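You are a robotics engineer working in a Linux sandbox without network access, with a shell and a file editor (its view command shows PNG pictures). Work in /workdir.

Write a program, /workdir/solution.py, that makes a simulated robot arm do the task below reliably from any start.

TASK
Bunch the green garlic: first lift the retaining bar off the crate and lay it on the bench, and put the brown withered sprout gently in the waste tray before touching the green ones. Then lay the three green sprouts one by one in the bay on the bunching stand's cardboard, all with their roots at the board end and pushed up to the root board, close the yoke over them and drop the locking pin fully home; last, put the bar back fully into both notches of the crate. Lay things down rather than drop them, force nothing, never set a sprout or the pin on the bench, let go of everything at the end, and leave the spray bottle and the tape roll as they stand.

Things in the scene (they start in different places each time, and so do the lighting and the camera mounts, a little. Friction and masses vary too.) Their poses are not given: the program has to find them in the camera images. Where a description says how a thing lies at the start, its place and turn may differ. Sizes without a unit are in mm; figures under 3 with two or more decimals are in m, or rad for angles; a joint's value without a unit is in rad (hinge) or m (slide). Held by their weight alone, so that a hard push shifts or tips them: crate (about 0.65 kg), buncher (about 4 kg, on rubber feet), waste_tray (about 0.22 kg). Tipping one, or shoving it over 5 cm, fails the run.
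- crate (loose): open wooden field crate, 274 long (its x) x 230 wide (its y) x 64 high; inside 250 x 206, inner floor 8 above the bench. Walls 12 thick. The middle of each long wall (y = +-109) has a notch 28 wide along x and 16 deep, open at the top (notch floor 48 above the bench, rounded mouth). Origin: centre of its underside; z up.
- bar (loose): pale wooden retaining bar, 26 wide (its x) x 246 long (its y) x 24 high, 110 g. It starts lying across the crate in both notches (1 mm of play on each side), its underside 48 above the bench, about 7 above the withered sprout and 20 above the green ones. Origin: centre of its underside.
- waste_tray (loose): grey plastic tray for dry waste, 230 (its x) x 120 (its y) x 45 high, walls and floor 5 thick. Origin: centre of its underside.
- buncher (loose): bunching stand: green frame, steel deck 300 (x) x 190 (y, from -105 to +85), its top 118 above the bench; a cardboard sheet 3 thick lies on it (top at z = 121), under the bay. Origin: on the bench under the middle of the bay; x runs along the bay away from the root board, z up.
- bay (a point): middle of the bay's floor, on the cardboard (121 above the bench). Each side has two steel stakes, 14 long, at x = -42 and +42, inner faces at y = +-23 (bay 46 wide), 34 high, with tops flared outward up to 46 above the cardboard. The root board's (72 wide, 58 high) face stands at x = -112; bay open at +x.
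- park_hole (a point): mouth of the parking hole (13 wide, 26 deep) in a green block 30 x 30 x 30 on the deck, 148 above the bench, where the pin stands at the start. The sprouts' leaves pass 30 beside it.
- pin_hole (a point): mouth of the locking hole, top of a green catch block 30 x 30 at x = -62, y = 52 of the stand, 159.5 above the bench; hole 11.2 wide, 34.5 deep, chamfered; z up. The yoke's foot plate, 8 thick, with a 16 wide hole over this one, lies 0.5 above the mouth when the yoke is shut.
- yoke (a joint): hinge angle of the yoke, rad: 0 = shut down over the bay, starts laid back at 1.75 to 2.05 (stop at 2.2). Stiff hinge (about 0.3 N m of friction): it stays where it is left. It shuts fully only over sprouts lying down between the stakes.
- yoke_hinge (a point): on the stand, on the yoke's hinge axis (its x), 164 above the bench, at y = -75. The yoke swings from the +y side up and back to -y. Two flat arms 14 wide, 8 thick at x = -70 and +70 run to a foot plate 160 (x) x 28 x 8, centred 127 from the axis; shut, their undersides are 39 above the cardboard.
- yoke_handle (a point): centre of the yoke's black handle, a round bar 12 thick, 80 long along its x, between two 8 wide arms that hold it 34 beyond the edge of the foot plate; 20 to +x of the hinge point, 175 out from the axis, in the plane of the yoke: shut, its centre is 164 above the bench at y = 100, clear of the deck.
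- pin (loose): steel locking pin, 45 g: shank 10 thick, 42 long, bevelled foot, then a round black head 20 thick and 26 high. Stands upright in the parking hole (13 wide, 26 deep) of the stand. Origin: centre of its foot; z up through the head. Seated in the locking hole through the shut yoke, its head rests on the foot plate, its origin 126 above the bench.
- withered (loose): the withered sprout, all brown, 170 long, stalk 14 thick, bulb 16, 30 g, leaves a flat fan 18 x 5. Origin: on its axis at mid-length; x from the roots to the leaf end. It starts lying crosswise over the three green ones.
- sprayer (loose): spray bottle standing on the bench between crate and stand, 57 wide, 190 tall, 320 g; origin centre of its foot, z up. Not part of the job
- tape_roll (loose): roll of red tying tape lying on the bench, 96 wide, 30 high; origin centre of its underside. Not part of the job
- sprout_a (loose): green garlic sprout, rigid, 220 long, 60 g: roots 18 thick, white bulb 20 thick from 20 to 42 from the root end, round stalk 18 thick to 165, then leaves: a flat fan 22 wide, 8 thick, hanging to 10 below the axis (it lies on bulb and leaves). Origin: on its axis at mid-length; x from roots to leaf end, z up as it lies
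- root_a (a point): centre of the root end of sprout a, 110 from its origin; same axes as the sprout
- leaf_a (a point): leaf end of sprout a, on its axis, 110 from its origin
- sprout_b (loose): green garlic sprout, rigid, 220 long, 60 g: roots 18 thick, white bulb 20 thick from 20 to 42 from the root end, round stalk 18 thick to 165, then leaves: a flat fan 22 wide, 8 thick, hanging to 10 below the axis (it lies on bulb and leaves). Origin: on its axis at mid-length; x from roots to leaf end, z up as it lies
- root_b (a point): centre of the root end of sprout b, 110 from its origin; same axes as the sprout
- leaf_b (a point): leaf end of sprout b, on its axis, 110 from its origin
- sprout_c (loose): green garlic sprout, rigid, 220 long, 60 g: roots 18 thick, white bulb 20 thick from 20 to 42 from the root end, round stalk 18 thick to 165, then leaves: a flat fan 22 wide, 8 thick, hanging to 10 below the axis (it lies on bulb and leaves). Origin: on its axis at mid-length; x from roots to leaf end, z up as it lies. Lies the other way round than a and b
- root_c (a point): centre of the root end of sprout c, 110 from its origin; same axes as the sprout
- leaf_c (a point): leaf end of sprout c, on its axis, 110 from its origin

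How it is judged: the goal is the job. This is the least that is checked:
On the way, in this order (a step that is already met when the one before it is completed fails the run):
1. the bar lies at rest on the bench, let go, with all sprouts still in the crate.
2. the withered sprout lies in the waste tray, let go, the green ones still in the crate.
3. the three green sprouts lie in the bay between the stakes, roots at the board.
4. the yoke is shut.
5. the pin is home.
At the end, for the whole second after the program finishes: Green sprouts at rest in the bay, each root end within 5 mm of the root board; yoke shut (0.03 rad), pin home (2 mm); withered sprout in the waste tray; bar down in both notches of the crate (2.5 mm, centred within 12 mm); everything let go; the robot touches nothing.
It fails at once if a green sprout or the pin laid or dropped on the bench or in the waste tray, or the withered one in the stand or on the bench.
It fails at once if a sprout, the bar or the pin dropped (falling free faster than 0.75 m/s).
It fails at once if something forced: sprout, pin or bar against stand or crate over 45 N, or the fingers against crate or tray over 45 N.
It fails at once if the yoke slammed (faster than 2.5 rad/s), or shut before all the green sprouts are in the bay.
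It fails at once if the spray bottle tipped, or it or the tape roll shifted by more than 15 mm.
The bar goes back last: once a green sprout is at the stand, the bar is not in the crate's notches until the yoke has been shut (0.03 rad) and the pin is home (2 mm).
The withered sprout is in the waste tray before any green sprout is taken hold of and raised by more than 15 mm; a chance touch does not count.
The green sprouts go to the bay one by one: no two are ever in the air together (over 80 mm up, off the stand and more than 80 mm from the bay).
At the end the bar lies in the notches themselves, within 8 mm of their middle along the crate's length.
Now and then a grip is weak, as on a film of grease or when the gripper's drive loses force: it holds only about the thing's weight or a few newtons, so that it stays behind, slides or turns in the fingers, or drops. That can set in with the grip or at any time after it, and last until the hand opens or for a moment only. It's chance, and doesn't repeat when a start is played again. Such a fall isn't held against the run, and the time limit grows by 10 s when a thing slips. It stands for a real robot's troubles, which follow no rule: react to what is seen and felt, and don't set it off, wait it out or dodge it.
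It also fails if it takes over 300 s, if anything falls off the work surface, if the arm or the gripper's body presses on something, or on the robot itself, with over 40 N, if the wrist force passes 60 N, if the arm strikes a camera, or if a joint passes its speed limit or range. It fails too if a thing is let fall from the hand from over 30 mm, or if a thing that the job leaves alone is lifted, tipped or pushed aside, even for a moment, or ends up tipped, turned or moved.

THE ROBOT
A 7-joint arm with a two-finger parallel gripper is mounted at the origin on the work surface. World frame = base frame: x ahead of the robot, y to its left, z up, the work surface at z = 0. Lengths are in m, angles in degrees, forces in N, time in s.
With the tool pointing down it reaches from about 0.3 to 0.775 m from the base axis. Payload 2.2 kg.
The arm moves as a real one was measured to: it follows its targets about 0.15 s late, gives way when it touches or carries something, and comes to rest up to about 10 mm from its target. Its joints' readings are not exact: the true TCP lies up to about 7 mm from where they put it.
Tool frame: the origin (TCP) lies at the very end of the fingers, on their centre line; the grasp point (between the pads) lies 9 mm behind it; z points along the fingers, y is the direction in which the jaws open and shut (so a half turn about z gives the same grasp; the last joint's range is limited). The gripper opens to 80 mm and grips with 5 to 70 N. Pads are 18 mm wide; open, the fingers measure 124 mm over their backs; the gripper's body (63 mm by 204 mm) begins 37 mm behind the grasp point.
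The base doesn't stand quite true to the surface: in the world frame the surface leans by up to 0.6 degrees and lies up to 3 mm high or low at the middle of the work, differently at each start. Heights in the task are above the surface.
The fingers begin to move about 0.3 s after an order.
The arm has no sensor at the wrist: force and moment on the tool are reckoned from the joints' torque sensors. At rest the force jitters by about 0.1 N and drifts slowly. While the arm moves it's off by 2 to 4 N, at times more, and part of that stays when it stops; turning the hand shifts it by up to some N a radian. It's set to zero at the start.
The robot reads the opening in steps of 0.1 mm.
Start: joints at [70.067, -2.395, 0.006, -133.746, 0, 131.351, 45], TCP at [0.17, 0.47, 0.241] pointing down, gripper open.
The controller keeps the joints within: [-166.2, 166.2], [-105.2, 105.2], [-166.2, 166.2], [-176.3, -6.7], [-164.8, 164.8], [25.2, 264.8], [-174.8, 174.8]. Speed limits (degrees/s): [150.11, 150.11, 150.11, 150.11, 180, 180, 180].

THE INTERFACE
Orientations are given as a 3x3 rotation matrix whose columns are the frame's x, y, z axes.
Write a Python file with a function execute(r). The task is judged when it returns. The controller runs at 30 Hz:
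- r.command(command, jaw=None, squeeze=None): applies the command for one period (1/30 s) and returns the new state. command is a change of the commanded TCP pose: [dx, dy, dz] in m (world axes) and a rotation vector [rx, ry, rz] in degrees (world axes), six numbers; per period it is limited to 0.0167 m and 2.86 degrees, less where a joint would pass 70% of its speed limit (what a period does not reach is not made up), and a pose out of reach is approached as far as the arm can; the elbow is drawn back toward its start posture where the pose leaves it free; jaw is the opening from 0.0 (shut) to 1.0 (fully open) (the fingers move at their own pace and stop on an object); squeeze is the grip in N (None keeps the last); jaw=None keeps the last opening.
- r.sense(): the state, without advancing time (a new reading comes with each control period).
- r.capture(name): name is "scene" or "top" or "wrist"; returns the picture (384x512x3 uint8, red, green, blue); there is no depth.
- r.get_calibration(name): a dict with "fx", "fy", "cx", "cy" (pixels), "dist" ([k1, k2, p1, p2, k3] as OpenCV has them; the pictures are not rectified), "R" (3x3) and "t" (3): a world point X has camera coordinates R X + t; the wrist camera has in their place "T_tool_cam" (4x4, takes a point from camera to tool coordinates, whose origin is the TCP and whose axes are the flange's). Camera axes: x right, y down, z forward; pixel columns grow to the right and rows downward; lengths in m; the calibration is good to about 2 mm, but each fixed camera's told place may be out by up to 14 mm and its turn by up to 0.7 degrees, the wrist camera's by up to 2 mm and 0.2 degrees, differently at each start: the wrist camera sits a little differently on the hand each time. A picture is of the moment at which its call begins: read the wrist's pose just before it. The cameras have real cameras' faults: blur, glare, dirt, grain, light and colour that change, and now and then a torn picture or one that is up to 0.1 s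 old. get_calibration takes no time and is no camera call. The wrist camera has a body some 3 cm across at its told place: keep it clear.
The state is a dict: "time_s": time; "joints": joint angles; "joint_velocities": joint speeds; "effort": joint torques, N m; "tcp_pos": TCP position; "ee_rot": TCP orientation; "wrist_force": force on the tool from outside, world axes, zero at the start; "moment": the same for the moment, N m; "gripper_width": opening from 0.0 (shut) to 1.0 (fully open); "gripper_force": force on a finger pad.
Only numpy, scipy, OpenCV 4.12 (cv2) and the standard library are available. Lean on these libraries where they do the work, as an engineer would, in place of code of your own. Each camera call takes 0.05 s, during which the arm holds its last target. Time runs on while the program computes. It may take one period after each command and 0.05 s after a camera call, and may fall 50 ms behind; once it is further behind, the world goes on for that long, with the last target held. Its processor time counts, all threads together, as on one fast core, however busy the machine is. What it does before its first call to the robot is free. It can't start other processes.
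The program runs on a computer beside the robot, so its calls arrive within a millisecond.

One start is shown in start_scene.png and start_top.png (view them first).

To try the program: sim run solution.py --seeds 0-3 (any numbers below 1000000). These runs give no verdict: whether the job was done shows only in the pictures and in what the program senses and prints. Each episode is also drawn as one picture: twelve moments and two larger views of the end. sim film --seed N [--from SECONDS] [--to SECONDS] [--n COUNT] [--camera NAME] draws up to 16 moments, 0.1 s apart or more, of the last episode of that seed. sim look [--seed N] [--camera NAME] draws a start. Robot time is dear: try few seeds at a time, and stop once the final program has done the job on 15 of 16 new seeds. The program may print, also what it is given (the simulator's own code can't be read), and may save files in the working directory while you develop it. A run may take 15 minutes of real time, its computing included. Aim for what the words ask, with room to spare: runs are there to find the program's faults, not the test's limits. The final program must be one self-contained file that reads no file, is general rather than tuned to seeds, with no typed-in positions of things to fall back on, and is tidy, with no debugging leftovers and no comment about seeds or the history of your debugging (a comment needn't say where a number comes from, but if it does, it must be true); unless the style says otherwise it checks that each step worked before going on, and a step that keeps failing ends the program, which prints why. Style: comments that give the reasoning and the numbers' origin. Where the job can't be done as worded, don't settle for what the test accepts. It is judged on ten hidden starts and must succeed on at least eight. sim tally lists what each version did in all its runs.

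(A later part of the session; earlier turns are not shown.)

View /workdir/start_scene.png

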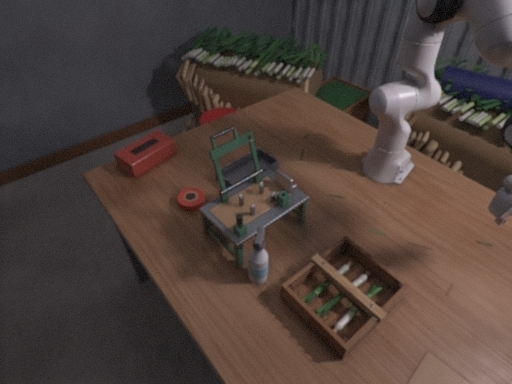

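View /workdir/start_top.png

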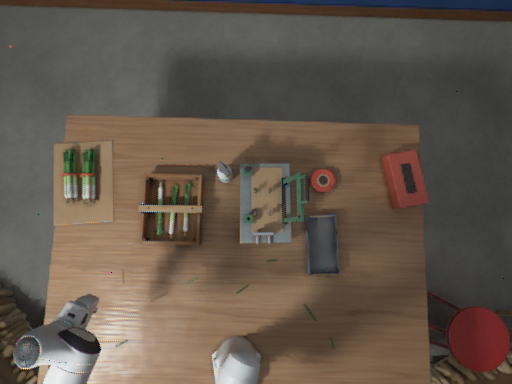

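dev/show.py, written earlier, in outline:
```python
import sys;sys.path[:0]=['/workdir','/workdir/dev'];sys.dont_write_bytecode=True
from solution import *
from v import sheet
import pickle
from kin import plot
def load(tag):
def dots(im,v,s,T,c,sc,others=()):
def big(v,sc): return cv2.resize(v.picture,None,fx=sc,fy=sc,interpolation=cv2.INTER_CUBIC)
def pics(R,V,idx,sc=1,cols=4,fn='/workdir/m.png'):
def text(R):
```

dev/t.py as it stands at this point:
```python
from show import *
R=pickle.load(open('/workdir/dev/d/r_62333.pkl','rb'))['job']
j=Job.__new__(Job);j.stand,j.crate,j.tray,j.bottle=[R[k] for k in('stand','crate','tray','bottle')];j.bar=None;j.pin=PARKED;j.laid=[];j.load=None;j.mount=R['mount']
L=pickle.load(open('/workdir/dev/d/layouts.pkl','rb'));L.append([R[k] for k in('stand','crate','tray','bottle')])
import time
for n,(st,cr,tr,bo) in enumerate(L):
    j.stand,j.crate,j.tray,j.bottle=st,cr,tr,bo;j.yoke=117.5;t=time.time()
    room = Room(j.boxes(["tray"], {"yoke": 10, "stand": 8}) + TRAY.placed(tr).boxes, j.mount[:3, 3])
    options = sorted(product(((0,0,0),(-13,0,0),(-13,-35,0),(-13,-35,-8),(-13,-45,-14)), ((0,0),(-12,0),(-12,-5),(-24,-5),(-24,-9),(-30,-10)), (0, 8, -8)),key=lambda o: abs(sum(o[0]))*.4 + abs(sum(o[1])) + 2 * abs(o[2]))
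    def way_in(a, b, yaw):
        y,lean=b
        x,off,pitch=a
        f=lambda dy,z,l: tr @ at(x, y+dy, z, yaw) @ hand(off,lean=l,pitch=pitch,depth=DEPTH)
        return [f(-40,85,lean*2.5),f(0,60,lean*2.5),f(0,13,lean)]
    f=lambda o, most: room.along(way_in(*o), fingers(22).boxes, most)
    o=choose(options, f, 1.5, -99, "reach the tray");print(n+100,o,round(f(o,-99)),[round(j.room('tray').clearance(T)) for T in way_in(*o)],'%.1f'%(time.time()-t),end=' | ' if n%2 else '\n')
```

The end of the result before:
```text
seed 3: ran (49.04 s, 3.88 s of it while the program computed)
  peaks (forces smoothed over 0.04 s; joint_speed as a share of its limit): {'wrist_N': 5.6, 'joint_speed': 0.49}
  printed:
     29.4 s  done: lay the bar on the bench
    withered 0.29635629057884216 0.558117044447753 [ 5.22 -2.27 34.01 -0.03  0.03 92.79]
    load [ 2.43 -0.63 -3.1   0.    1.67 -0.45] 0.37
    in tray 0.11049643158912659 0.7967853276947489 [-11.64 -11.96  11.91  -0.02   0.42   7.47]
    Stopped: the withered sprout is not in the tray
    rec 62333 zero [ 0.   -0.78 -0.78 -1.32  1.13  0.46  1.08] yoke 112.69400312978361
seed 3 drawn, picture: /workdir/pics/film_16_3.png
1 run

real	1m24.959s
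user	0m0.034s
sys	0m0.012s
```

```bash
cd /workdir; python3 dev/show.py 62333 t | tail -22; python3 dev/show.py 62333 P 8 9 10 11; python3 dev/show.py 62333 c 28 49
```

View /workdir/m.png

View /workdir/m2.png

```text
  28.0 touch 1.1s (array([-0., -0., -1.]), 22) True w=25.6 stand[-253.5  527.7   10.3] crate[-189.2  180.5   10.4]
  29.4     choose reach into the tray n=31 room=0.1/0 cpu=0.32 (-13, -12, 0, 0, 6, -40)
  29.4     choose move the arm n=1 room=20.4/15 cpu=0.03 2
  31.7   fit see_crate #9 q=0.43 d=[-1.2  1.   1.6 -0.1 -0.   0.2] p=[573.9 195.3   0.6]
  31.7   fit withered_out #9 q=0.56 d=[-0.3 -0.2  0.   0.   0.   0.8] p=[578.7 193.2  34.7]
  31.7     choose grip a sprout n=1 room=18.3/3 cpu=0.02 (-40, 0, 0, 0)
  31.7     choose move the arm n=1 room=56.0/15 cpu=0.01 2
  35.3 touch 1.2s (array([-0., -0., -1.]), np.float64(17.458694578160852)) False w=28.0 stand[-34.6 325.5  30.6] crate[  8.  -42.1  28.6]
  35.9 grip 0.6s (14, 30) None w=13.1 stand[-32.2 326.9  32.3] crate[ 10.5 -40.9  30.3]
  37.4   fit check_load #10 q=0.37 d=[ 2.4  0.6  3.1  0.  -1.7  0.4] p=[577.8 194.6 113.1]
  37.4   fit check_load #10 q=0.10 d=[-2.5  0.1  1.   0.  -1.7 -0. ] p=[578.6 189.2 104.7]
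  37.4   fit check_load #10 q=0.38 d=[ 3.9 -0.1 -1.9  0.   7.6  0.4] p=[578.4 195.8 115.5]
  37.4   fit check_load #10 q=0.10 d=[-0.2  0.6  2.2  0.  -1.  -0. ] p=[578.  189.8  97.5]
  37.4   fit check_load #10 q=0.14 d=[-0.1  0.   0.7  0.  -2.5  0.1] p=[578.7 189.1 125.2]
  37.4     choose reach into the tray n=12 room=0.1/0 cpu=0.14 (-13, -12, 0, 0, 6, -40)
  37.4     choose move the arm n=1 room=49.5/15 cpu=0.02 2
  37.4     choose move the arm n=1 room=64.1/15 cpu=0.02 2
  37.4     choose move the arm n=1 room=1.6/1 cpu=0.04 2
  43.5 touch 0.5s (array([-0., -0., -1.]), np.float64(17.85862728142275)) True w=13.1 stand[-119.2 -216.3   14.1] crate[-132.2 -572.2   11. ]
  45.4     choose move the arm n=2 room=3.3/1 cpu=0.04 3
  47.6   fit withered_out #11 q=0.80 d=[ 0.4 -0.  -0.1 -0.   0.4  1.5] p=[ 484.2 -373.2   10.7]
settles [0.9 0.9 0.9 0.9 0.4 0.3 0.9 1.1 0.4 0.8 0.1 0.8]
```

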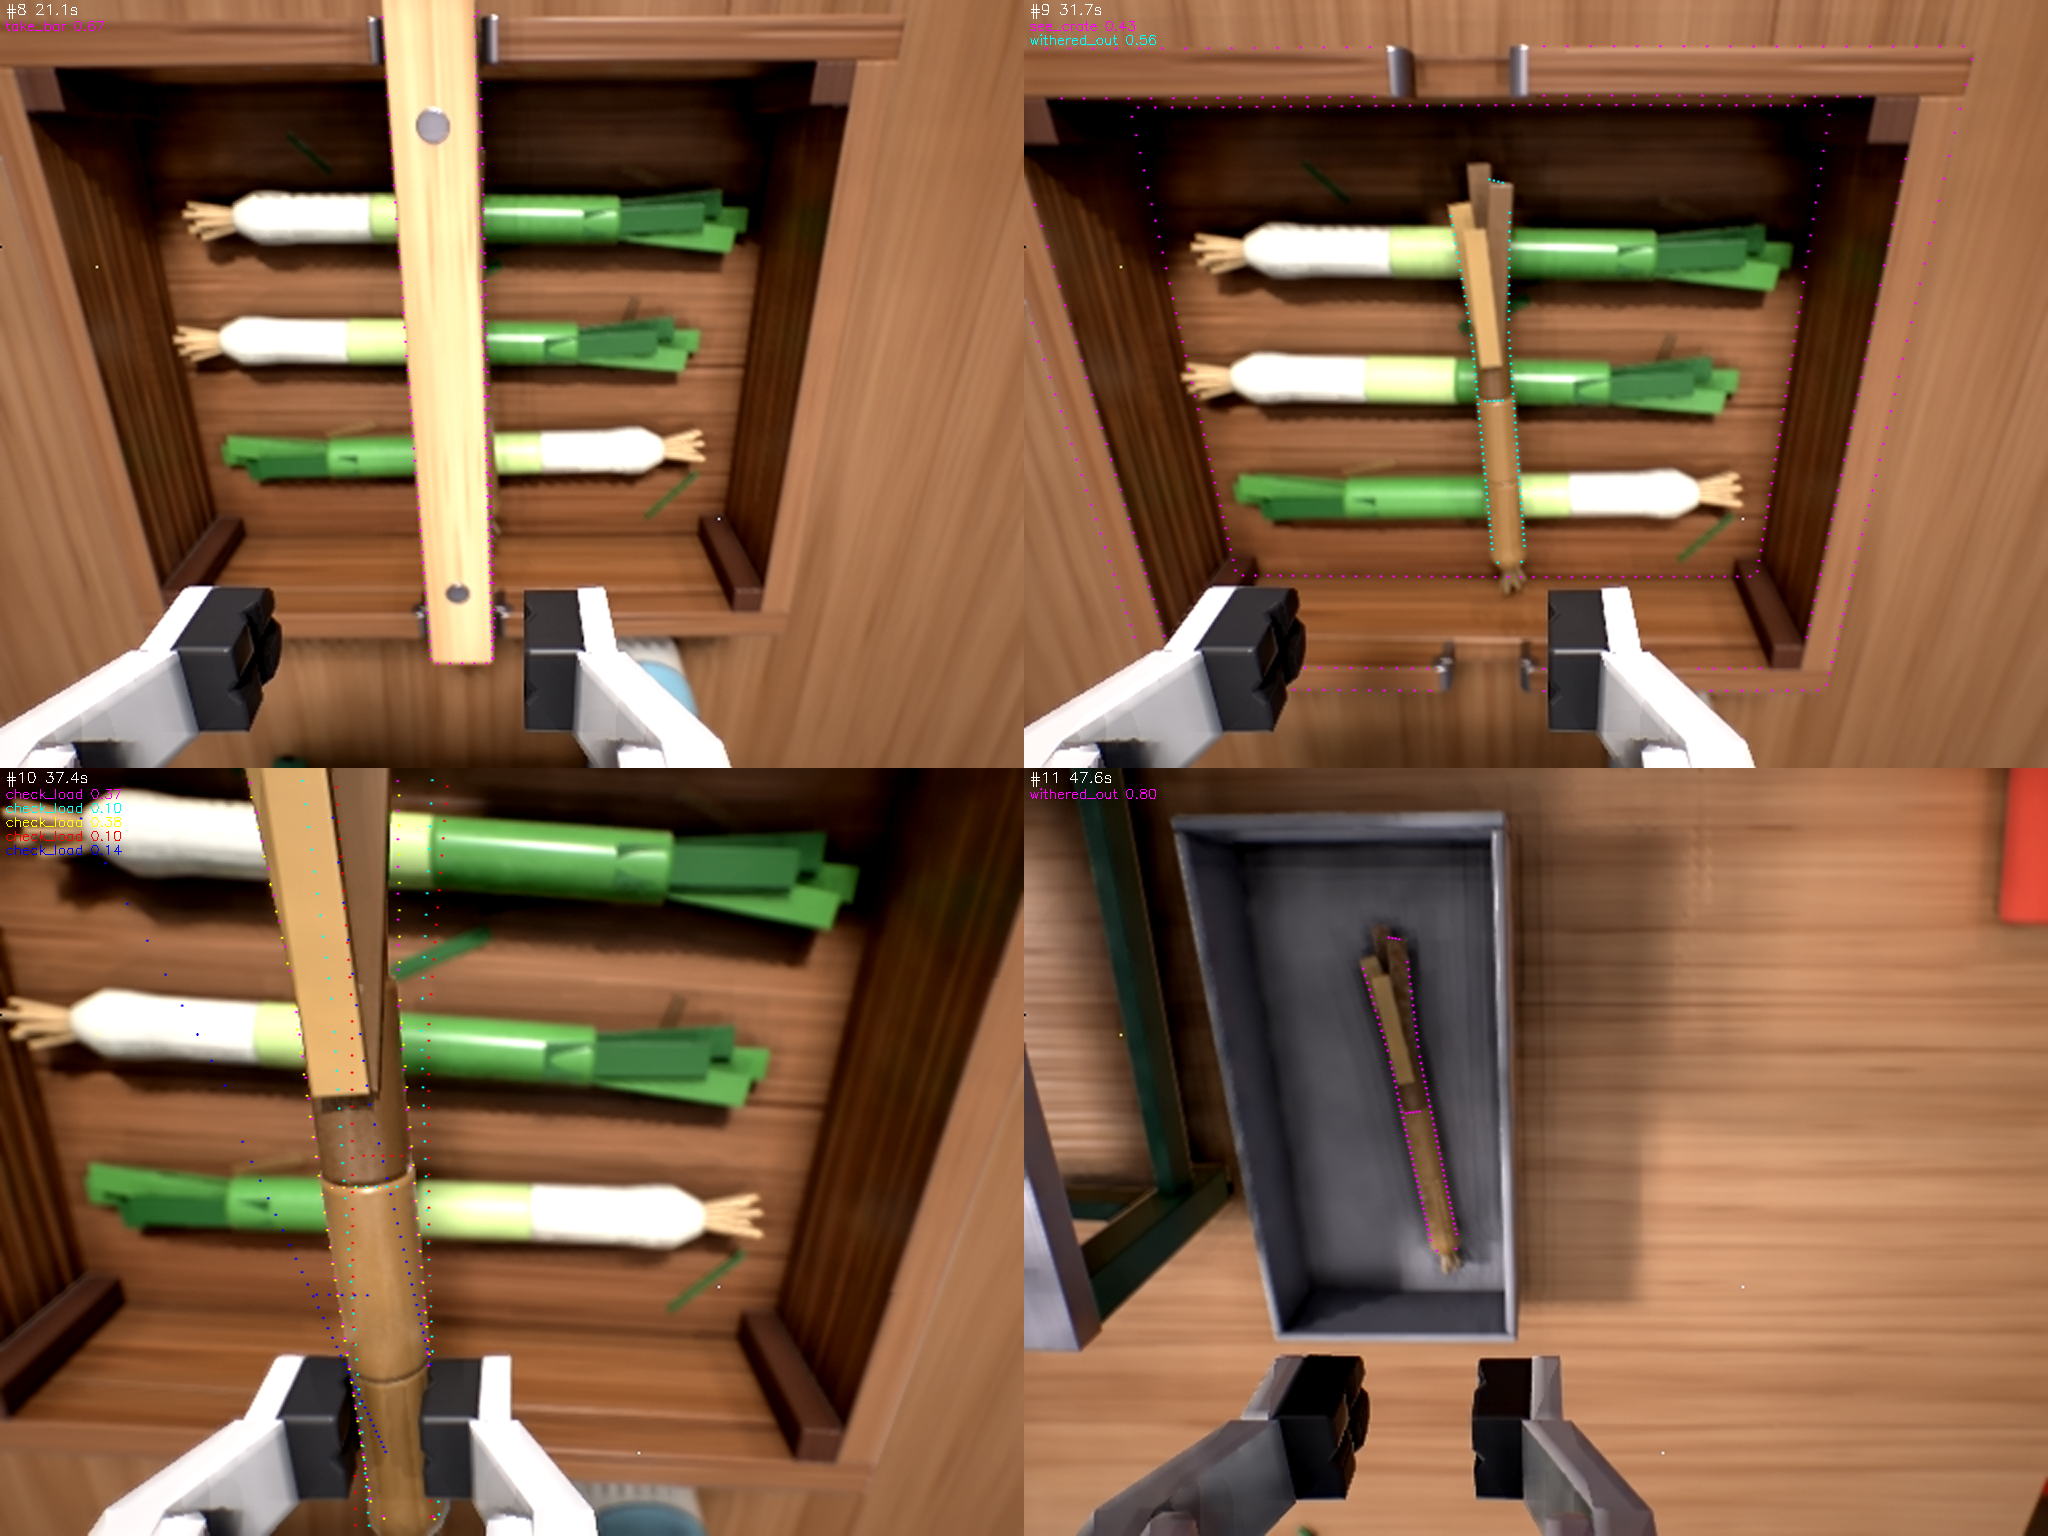

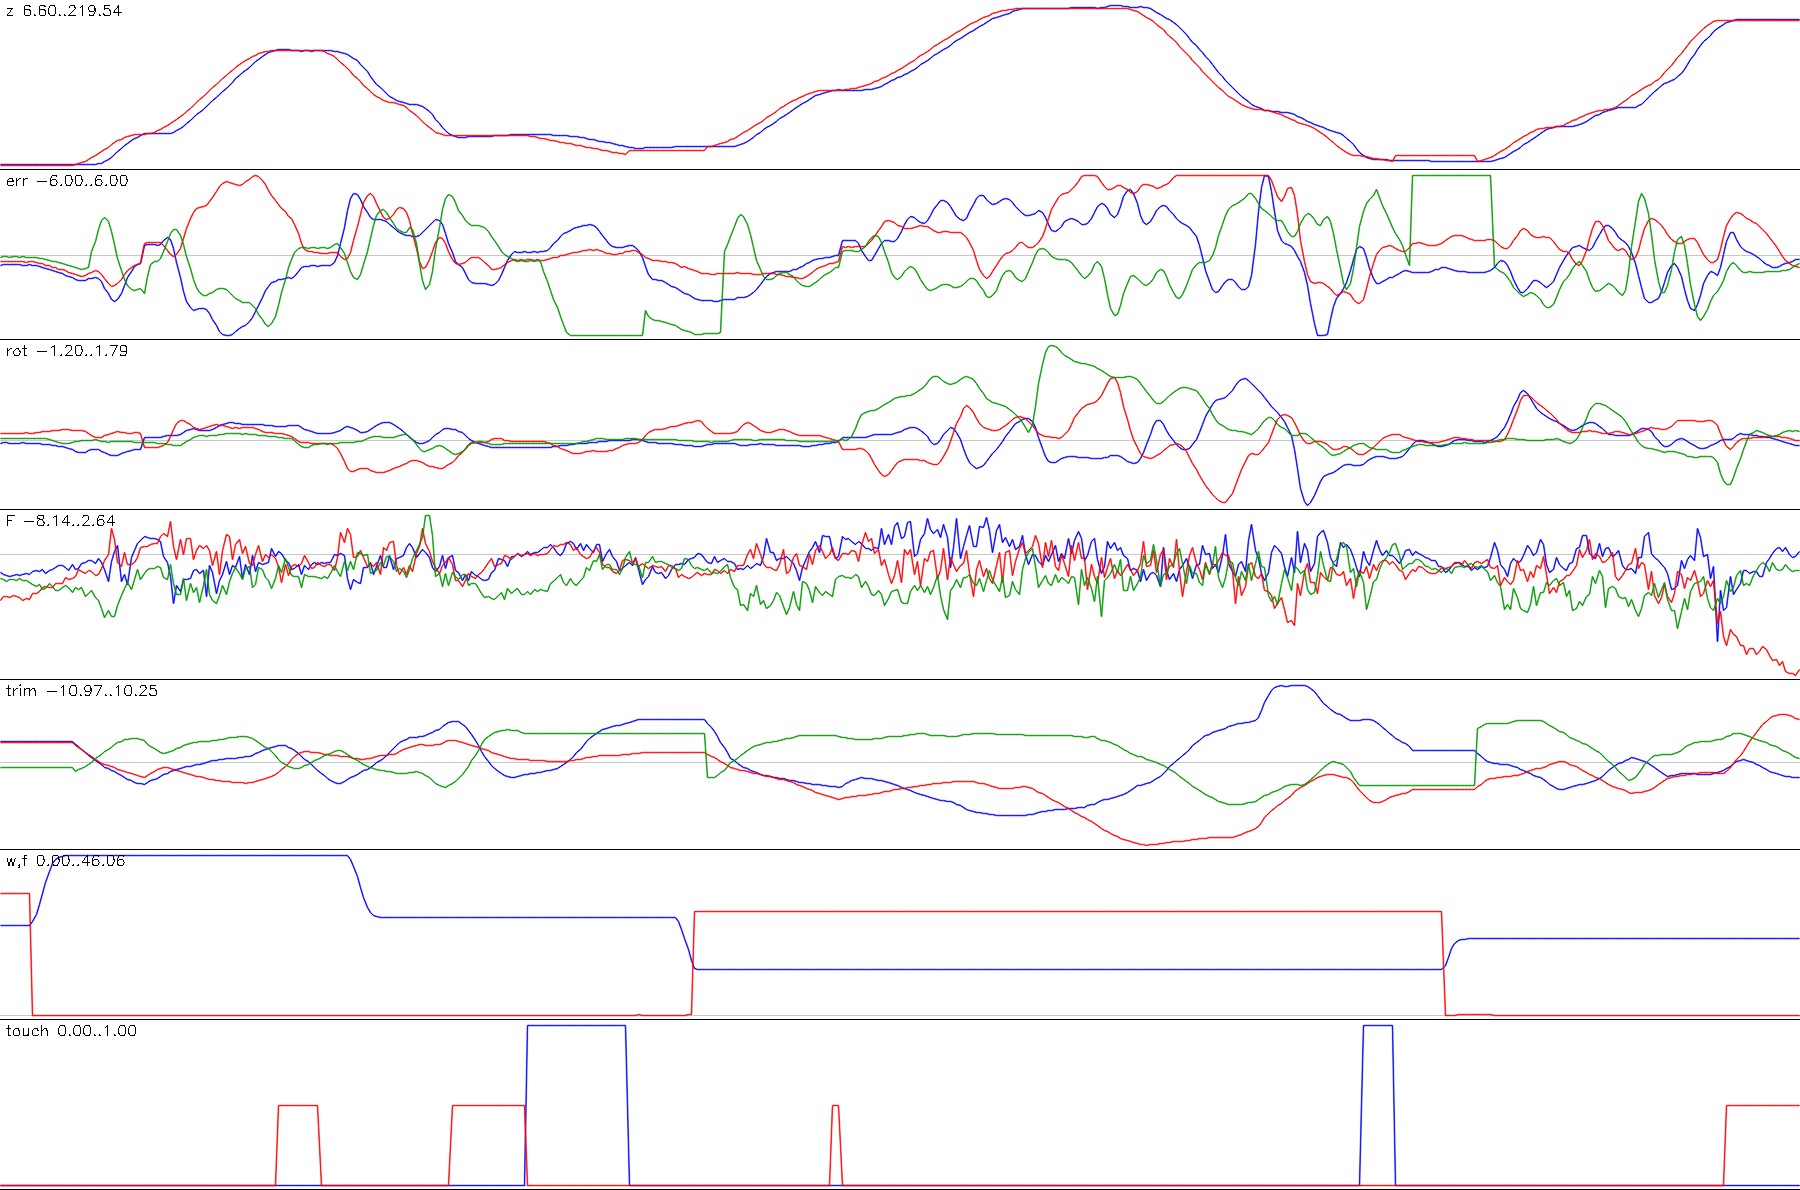

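```bash
cd /workdir; sim film --seed 3 --from 42 --to 49 --n 12 --camera scene; cat > dev/t.py <<'E'
from show import *
R,V=load(62333);J=R['job'];j=Job.__new__(Job);j.__dict__.update(J);j.pin=PARKED;j.load=None
for l in R['log'][-110::6]:
    print(round(l[0],1),(inv(j.stand)@l[1])[:3,3],l[3],l[7],round(Room(j.boxes(),j.mount[:3,3]).clearance(l[1])))
E
python3 dev/t.py
```

```text
picture: /workdir/pics/part_1_3.png
43.8 [-119.5 -216.4   13.5] [-0.8 -0.9 -1.3] [ -31.7   37.2   -7.2 -116.6   10.5  153.6  -10. ] 8
44.0 [-119.2 -216.9   13.4] [-0.7 -0.7 -0.8] [ -32.2   37.2   -6.7 -116.6    9.8  153.8   -9.5] 8
44.2 [-119.2 -216.6   13.1] [-0.8 -0.7 -0.8] [ -32.6   37.2   -6.2 -116.6    9.3  153.8   -9.1] 8
44.4 [-120.  -216.2   16.6] [-0.7 -2.1 -2.2] [ -32.9   36.6   -6.  -117.1    8.5  153.8   -8.4] 7
44.6 [-117.4 -217.2   32. ] [-0.5 -1.1 -3.7] [ -32.9   34.5   -6.  -118.     7.7  153.8   -7.8] 7
44.8 [-118.  -216.8   49.8] [ 1.  -1.  -2.6] [ -33.2   32.    -5.9 -118.6    6.9  151.7   -7.4] 8
45.0 [-119.1 -216.    60.1] [-0.7 -1.9 -2.1] [ -33.4   30.6   -5.8 -118.9    6.1  150.2   -6.7] 6
45.2 [-120.4 -220.7   62. ] [ 0.4  0.3 -3.2] [ -34.2   30.5   -5.5 -118.5    5.6  149.6   -6.7] 11
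45.4 [-119.4 -244.1   76. ] [ 0.7 -0.1 -1.1] [ -36.2   30.5   -5.5 -115.5    5.   146.7   -7.4] 10
45.6 [-118.4 -255.8   84.2] [ 0.3 -1.8 -2.9] [ -37.7   30.5   -5.  -113.8    4.6  144.9   -8.2] 8
45.8 [-115.5 -255.7   86.9] [-0.3 -0.9 -4.2] [ -37.8   30.5   -4.7 -113.4    4.1  144.5   -8.2] 6
46.0 [-113.2 -257.6  110.7] [-0.4 -3.4 -3. ] [ -37.9   28.1   -4.7 -112.9    3.8  141.5   -8.2] 14
46.2 [-106.8 -254.4  125.4] [-2.1 -1.2 -5. ] [ -37.9   26.9   -4.2 -112.3    3.2  139.8   -6.2] 18
46.4 [ -86.9 -250.7  161.2] [ 1.7 -1.8 -1.9] [ -37.    25.2   -3.9 -108.5    2.5  134.4   -2.4] 21
46.6 [ -72.5 -246.2  188.9] [-5.9 -4.7 -3. ] [ -36.1   24.1   -3.8 -105.6    2.   130.4    0.9] 10
46.8 [ -67.  -248.4  200.9] [-2.4 -5.6 -1.4] [ -36.    24.1   -3.8 -103.6    1.5  128.2    2.3] 12
47.0 [ -65.8 -247.4  201.4] [-1.1 -6.8 -1.1] [ -36.    24.1   -3.7 -103.6    1.5  128.2    3.1] 11
47.2 [ -65.2 -245.6  201.4] [ 0.4 -7.1 -1. ] [ -36.    24.    -3.5 -103.7    1.5  128.2    3.2] 9
47.4 [ -65.9 -244.2  200.9] [-0.1 -8.1 -1.1] [ -36.    23.9   -3.4 -103.9    1.5  128.2    3.3] 8
```

View /workdir/pics/part_1_3.png

View /workdir/pics/film_16_3.png

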